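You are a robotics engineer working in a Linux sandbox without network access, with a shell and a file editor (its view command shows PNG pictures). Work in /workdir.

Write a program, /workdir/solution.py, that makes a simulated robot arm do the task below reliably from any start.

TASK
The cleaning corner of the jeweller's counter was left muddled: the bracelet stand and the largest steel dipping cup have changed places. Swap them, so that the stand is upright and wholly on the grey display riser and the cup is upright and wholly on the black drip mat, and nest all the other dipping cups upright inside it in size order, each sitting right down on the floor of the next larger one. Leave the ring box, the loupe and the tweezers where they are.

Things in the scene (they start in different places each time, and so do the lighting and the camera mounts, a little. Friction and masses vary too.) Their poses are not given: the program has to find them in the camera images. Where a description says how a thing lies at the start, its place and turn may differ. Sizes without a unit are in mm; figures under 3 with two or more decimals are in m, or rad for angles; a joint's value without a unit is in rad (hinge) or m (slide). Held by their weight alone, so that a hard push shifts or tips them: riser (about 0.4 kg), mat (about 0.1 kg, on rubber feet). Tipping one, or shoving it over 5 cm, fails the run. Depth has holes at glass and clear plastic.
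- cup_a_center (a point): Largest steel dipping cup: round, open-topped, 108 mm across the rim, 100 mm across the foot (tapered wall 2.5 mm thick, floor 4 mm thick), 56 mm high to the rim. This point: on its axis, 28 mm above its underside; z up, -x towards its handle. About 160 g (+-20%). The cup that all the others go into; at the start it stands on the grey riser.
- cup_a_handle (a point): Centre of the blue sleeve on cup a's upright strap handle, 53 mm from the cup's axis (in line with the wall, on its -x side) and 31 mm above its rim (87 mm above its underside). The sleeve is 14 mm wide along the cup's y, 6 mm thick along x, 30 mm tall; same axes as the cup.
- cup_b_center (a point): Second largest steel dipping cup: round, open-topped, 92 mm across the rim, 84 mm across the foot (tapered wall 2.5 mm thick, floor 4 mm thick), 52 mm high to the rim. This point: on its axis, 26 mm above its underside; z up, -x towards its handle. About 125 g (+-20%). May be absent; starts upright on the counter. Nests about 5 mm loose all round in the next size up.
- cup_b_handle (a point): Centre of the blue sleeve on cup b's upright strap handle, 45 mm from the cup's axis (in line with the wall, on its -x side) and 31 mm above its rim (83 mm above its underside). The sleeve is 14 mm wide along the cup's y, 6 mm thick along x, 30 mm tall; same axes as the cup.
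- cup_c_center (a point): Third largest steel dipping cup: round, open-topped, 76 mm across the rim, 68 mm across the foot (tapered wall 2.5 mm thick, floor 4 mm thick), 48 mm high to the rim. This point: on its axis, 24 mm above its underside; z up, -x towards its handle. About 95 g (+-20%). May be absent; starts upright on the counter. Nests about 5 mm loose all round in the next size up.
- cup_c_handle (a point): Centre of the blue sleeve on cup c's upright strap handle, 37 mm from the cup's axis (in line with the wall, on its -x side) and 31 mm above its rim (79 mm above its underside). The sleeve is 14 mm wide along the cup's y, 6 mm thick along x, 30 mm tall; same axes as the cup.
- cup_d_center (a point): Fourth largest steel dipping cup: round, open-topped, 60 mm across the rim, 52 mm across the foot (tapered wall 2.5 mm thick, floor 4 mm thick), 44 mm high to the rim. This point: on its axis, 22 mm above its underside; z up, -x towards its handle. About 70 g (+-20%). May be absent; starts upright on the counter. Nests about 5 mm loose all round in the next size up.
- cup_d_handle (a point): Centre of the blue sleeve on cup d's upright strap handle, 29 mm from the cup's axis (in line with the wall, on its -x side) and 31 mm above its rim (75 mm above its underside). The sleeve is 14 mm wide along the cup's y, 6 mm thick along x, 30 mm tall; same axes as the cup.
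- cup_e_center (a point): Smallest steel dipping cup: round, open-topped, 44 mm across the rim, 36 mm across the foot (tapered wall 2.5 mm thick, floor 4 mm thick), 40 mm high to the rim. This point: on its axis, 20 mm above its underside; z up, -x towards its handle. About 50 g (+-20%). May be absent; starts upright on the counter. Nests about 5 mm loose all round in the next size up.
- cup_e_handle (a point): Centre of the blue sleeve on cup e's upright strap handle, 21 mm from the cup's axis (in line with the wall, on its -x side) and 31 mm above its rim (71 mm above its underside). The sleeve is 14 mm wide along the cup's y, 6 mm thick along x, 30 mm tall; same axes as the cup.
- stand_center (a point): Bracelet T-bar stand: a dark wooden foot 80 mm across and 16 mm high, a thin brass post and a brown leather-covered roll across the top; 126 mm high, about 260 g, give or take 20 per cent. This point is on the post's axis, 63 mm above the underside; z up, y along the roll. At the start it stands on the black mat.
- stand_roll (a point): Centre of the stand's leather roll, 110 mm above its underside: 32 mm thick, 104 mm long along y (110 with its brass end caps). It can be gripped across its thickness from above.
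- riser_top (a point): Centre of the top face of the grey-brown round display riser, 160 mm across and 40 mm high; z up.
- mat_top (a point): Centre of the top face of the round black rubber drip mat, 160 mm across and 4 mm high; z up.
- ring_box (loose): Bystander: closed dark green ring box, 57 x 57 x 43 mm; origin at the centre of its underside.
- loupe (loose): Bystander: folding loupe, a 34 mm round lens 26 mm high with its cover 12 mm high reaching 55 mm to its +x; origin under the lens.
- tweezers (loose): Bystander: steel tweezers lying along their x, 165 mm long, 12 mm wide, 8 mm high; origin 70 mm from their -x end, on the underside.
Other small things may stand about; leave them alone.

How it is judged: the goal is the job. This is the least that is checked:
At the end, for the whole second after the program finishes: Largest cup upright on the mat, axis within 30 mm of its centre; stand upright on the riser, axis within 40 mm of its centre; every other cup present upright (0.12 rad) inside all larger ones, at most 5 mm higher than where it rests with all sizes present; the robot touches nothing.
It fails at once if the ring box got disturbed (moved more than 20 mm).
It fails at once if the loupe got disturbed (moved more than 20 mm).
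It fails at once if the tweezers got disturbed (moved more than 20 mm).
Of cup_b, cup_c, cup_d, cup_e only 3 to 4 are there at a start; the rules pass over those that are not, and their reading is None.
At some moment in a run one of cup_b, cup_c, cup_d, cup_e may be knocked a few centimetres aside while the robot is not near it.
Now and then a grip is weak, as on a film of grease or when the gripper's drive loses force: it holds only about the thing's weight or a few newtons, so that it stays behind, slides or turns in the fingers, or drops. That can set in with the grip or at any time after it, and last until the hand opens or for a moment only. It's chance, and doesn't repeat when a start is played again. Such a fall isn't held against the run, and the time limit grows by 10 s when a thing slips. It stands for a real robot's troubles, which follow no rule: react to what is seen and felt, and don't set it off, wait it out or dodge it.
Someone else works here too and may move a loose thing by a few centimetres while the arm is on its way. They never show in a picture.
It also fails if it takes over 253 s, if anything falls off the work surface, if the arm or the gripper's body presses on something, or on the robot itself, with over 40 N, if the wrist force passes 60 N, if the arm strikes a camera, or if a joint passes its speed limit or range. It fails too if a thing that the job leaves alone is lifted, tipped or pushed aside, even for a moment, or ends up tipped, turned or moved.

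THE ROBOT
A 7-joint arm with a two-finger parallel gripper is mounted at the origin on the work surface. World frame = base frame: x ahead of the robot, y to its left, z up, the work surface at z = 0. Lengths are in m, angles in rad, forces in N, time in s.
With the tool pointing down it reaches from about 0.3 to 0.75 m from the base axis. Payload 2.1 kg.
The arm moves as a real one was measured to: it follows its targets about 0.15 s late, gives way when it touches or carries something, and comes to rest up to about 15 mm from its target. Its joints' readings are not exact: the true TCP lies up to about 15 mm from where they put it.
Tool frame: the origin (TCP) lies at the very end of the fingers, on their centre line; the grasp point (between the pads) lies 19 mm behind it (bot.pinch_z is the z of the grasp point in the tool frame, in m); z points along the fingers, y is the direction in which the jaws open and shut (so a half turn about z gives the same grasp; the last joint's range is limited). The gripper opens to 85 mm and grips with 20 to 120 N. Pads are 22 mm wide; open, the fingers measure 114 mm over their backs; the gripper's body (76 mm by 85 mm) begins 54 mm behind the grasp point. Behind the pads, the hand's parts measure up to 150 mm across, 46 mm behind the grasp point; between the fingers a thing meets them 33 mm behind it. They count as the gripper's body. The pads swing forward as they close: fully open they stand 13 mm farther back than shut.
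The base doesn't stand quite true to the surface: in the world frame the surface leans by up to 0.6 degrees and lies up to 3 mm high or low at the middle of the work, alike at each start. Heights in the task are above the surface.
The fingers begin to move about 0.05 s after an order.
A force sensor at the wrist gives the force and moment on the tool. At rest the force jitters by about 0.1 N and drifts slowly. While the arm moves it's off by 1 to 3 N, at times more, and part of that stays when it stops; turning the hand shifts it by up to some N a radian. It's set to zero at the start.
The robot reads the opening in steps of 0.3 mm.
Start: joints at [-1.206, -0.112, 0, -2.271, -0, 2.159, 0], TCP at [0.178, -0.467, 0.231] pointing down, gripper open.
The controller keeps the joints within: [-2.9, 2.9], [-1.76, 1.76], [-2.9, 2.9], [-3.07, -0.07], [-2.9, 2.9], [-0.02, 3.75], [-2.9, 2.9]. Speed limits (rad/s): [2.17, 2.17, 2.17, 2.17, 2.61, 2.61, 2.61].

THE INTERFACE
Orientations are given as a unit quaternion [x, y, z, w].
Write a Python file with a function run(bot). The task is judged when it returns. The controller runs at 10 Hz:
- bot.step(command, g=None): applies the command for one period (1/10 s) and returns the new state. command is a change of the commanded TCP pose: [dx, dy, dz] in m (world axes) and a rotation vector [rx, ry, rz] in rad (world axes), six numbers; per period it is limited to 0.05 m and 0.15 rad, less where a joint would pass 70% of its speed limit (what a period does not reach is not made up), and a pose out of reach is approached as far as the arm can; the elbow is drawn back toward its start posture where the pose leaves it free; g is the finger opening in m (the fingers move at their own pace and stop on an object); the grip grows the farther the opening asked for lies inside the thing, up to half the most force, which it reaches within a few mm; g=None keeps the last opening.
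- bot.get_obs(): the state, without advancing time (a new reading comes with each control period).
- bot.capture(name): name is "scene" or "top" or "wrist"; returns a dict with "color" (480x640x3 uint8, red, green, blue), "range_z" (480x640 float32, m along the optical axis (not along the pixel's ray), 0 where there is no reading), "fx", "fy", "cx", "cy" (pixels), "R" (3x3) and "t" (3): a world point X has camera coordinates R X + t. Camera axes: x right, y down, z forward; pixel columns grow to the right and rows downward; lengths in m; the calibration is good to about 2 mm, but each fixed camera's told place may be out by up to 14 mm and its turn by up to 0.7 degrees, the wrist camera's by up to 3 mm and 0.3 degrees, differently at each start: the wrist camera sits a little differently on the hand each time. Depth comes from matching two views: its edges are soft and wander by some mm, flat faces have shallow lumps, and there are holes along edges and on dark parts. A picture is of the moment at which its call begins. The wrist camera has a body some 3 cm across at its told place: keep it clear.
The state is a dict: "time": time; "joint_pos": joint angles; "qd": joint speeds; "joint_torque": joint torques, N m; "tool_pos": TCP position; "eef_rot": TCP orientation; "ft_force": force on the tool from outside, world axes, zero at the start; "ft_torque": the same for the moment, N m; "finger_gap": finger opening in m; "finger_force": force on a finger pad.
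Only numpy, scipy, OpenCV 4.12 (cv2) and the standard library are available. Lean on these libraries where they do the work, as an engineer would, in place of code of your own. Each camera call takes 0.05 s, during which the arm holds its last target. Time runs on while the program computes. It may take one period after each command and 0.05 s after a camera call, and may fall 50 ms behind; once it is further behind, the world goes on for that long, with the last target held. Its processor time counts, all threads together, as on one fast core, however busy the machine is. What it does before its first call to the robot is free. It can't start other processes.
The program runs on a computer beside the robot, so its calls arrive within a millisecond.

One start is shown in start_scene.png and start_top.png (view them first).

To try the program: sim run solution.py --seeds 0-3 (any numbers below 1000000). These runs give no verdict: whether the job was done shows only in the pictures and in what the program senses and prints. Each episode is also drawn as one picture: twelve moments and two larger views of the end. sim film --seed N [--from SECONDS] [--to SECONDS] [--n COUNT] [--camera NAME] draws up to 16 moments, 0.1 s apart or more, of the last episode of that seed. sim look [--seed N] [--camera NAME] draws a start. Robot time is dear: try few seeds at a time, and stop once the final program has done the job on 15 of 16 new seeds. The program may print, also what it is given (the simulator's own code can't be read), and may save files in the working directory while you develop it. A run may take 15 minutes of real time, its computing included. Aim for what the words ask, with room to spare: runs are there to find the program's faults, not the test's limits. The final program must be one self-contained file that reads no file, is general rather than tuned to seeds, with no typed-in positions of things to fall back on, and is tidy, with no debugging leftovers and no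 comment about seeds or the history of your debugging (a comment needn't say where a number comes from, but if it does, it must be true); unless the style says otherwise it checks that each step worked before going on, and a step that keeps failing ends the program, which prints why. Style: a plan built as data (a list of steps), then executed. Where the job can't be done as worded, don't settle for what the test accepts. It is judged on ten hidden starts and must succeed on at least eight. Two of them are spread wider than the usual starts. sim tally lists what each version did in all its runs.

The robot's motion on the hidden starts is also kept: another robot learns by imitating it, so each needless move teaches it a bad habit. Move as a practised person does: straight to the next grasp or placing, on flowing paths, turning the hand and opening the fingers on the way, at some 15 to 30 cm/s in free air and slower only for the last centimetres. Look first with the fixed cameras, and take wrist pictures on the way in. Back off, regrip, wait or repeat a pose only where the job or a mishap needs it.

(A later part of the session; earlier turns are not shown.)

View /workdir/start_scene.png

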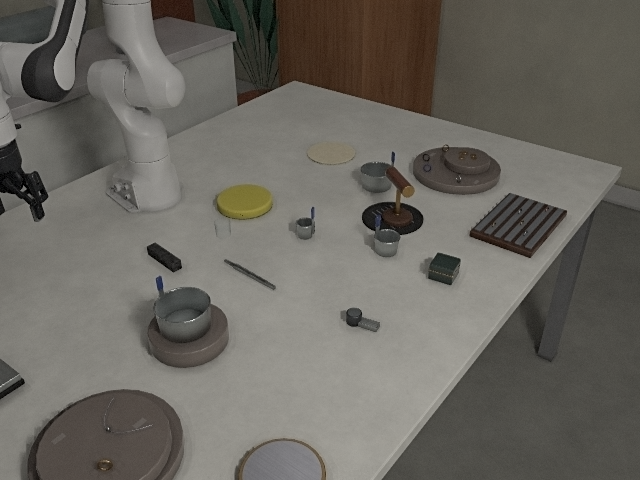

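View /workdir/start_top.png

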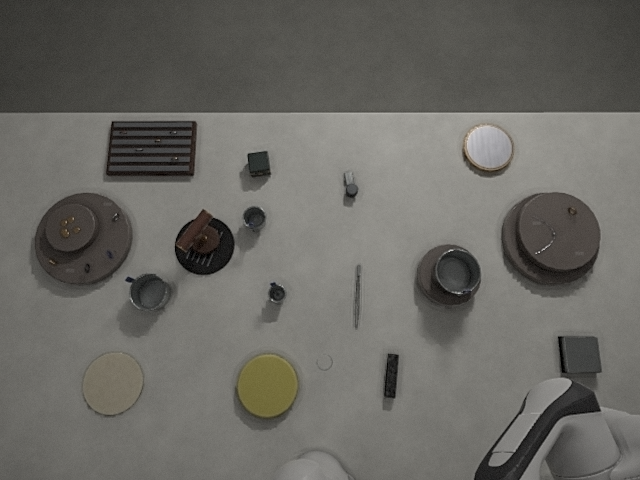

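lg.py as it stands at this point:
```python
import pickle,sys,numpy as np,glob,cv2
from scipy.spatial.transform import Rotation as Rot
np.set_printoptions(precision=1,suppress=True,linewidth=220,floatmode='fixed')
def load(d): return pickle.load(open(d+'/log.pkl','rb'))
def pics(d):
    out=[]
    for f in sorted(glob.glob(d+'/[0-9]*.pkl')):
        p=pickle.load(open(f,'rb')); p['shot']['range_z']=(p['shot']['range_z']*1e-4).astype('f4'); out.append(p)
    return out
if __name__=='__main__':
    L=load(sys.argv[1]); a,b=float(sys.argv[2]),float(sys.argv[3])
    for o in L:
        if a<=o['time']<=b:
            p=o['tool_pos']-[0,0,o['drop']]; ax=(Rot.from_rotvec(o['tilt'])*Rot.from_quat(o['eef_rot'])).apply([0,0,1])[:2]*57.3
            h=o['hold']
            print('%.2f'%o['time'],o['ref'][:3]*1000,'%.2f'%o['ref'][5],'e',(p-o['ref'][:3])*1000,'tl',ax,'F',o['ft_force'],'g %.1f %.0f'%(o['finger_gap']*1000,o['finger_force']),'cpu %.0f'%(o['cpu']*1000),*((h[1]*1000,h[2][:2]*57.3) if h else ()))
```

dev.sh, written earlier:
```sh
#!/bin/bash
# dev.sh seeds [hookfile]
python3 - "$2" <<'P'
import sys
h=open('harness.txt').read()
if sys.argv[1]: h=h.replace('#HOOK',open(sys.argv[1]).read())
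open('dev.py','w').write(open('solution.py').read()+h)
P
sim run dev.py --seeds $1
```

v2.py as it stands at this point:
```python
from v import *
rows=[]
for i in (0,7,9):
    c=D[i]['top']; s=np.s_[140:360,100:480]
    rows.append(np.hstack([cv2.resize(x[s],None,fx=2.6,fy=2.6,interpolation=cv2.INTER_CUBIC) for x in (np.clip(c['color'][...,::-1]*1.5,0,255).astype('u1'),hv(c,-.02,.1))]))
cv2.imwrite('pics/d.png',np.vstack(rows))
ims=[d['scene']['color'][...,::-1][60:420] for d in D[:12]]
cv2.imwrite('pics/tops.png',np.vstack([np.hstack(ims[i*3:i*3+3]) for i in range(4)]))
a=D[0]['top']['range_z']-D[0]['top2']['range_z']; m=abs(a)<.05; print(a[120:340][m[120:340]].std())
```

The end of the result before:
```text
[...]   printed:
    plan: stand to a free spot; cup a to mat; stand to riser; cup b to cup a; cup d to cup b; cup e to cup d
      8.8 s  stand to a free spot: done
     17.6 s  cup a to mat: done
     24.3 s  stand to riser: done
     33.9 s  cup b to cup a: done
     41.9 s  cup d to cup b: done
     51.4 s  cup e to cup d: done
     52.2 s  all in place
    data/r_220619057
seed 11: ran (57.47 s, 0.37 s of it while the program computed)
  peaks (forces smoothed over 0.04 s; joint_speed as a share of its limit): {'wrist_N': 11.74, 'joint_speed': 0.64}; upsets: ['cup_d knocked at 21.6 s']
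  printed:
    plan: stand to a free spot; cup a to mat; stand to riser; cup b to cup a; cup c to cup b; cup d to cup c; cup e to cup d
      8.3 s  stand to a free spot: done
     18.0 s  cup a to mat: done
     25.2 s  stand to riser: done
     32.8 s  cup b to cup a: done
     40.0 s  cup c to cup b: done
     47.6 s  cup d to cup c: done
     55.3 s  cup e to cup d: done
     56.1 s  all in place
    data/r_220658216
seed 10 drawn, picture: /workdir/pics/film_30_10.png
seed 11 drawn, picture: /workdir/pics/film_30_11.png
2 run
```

```bash
cd /workdir; cat > plot.py <<'E'
from lg import *
ims=[]
for d in sys.argv[1:]:
    L=load(d); t=np.array([o['time'] for o in L]); P=np.array([o['tool_pos'] for o in L]); V=np.diff(P,axis=0)/np.diff(t)[:,None]
    im=np.full((420,2000,3),255,'u1'); k=1980/t[-1]
    for y in (.1,.2,.3): cv2.line(im,(0,int(410-y*1200)),(2000,int(410-y*1200)),(220,220,220))
    for s in range(0,int(t[-1]),5): cv2.putText(im,str(s),(int(s*k),12),0,.4,(0,0,0))
    def ln(t,y,c): cv2.polylines(im,[np.c_[t*k,410-y*1200].astype(np.int32)],0,c,1,cv2.LINE_AA)
    ln(t,P[:,2],(255,0,0)); ln(t[1:],np.linalg.norm(V,axis=1),(0,0,255)); ln(t,np.array([o['finger_gap'] for o in L]),(0,150,0)); ln(t,np.array([o['ref'][5] for o in L])*.04+.2,(150,150,150))
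    ims.append(im); print('max cpu',max(o['cpu'] for o in L[1:]))
cv2.imwrite('pics/d.png',np.vstack(ims))
E
python3 plot.py data/r_220619057 data/r_220658216
cat > hook_drop.txt <<'E'
_rng=np.random.default_rng(); _st=dict(h=None,n=0,done={})
def _hook(s,w,g):
    if w is None or not w.hold: _st['h']=None; return g
    if _st['h'] is not w.hold:
        _st.update(h=w.hold,n=0,at=_rng.integers(8,22))
        _st['go']=_st['done'].get(w.hold.thing.name,0)<1 and w.hold.thing.name in _WHO
    _st['n']+=1
    if _st['go'] and _st['n']==_st['at']:
        _st['done'][w.hold.thing.name]=1; print('DROP',w.hold.thing.name,round(w.arm.obs['time'],1),np.round(w.arm.ref[:3],3),np.round(w.arm.velocity[:3],2))
    if _st['go'] and _st['at']<=_st['n']<_st['at']+2: return w.hold.grip.width+.002
    return g
_WHO=['cup a','cup b','cup c','cup d','cup e']
_loc=Worker.locate
def _l(self,step):
    _loc(self,step); t=step.thing; print('   located',t.name,np.round(t.pos,3),'lean %.2f yaw %.2f toward %.2f'%(t.lean,t.yaw,bearing(t.axis)))
Worker.locate=_l
E
./dev.sh 12-14 hook_drop.txt > out.txt; cat out.txt
```

View /workdir/pics/d.png

```text
max cpu 0.029096963000000198
max cpu 0.026798470000000574
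seed 12: ran (18.63 s, 1.13 s of it while the program computed)
  peaks (forces smoothed over 0.04 s; joint_speed as a share of its limit): {'wrist_N': 4.96, 'joint_speed': 0.36}; upsets: ['cup_c knocked at 14.1 s']
  printed:
    plan: stand to a free spot; cup a to mat; stand to riser; cup b to cup a; cup c to cup b; cup d to cup c; cup e to cup d
     10.8 s  stand to a free spot: done
    DROP cup a 15.8 [0.477 0.198 0.206] [-0.06  0.27 -0.04]
     16.5 s  cup a to mat: the cup a slipped out of the fingers
       located cup a [0.257 0.129 0.026] lean 2.49 yaw 0.97 toward 2.38
     16.5 s  standing the cup a up
    stopped: the cup a has fallen over and lies so that the hand cannot stand it up
    data/r_220702178
seed 13: ran (16.76 s, 0.76 s of it while the program computed)
  peaks (forces smoothed over 0.04 s; joint_speed as a share of its limit): {'wrist_N': 4.05, 'joint_speed': 0.49}; upsets: ['cup_b was moved 32 mm at 2.7 s']
  printed:
    plan: stand to a free spot; cup a to mat; stand to riser; cup b to cup a; cup c to cup b; cup d to cup c
     10.4 s  stand to a free spot: done
    DROP cup a 14.4 [ 0.472 -0.156  0.194] [0.07 0.27 0.05]
     15.0 s  cup a to mat: the cup a slipped out of the fingers
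       located cup a [ 0.481 -0.134  0.05 ] lean 1.46 yaw 1.86 toward 1.28
     15.0 s  standing the cup a up
    stopped: the cup a has fallen over and lies so that the hand cannot stand it up
    data/r_220700040
seed 14: ran (45.96 s, 1.81 s of it while the program computed)
  peaks (forces smoothed over 0.04 s; joint_speed as a share of its limit): {'wrist_N': 4.99, 'joint_speed': 0.48}; upsets: ['cup_e knocked at 44.2 s']
  printed:
    plan: stand to a free spot; cup a to mat; stand to riser; cup b to cup a; cup c to cup b; cup d to cup c; cup e to cup d
     11.3 s  stand to a free spot: done
     15.2 s  cup a to mat: the grip on the cup a was failing, so it was set down
       located cup a [ 0.626 -0.161  0.04 ] lean 0.00 yaw -2.11 toward 0.00
    DROP cup a 18.3 [ 0.586 -0.013  0.196] [0.01 0.28 0.  ]
     18.9 s  cup a to mat: the cup a slipped out of the fingers
       located cup a [0.575 0.026 0.013] lean 0.17 yaw -2.78 toward 2.29
     23.3 s  cup a to mat: the fingers shut to 1 mm on the cup a
       located cup a [ 0.562  0.008 -0.   ] lean 0.00 yaw 2.90 toward 0.00
     30.5 s  cup a to mat: done
     38.1 s  stand to riser: done
    DROP cup b 43.2 [0.526 0.173 0.209] [ 0.19 -0.09  0.  ]
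     43.9 s  cup b to cup a: the cup b slipped out of the fingers
       located cup b [0.785 0.176 0.042] lean 3.02 yaw 2.90 toward 2.45
     43.9 s  standing the cup b up
    stopped: the cup b has fallen over and lies so that the hand cannot stand it up
    data/r_220737239
seed 12 drawn, picture: /workdir/pics/film_33_12.png
seed 13 drawn, picture: /workdir/pics/film_33_13.png
seed 14 drawn, picture: /workdir/pics/film_33_14.png
3 run
```

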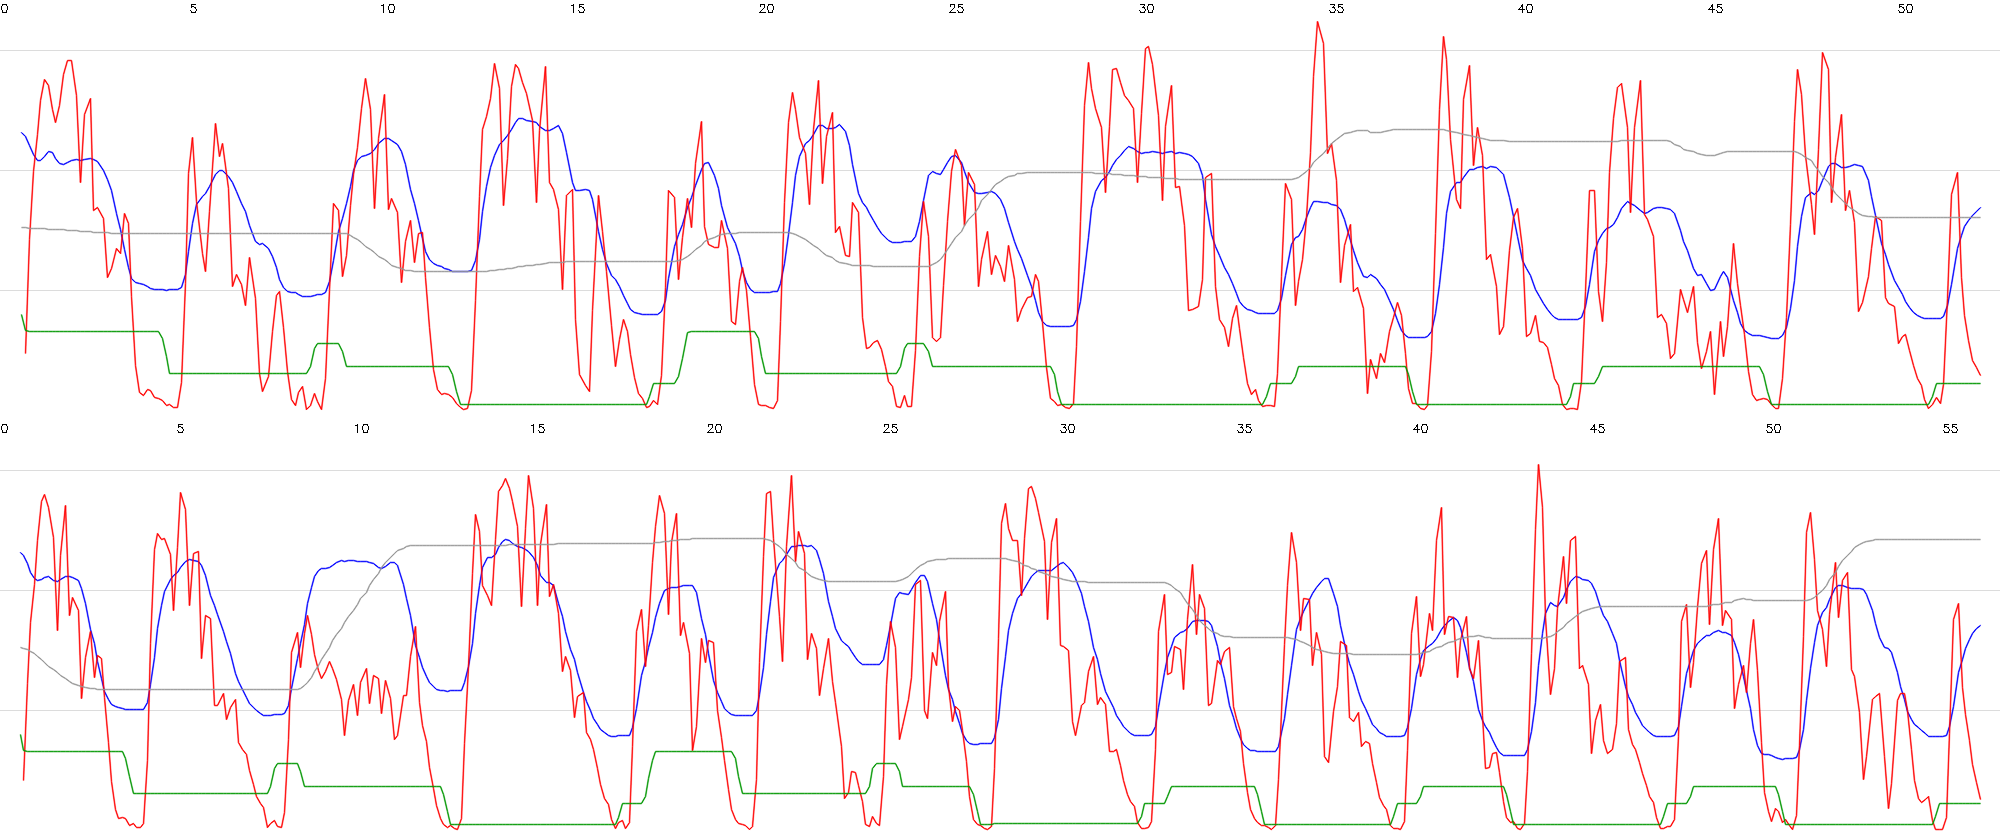

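```bash
cd /workdir; cat > last.py <<'E'
from lg import *
ims=[]
for d in sys.argv[1:]:
    f=sorted(glob.glob(d+'/[0-9]*.pkl')); P=[pickle.load(open(x,'rb')) for x in f]; P=[p for p in P if p['name']=='wrist']
    ims.append(P[-1]['shot']['color'][...,::-1])
cv2.imwrite('pics/d.png',np.hstack(ims))
E
python3 last.py data/r_220702178 data/r_220700040 data/r_220737239; sim film --seed 13 --from 14.3 --to 16.7 --n 12; sim film --seed 12 --from 15.7 --to 18 --n 12;  sim film --seed 14 --from 43.1 --to 45.9 --n 12
```

View /workdir/pics/d.png

```text
picture: /workdir/pics/part_1_13.png
picture: /workdir/pics/part_2_12.png
picture: /workdir/pics/part_3_14.png
```

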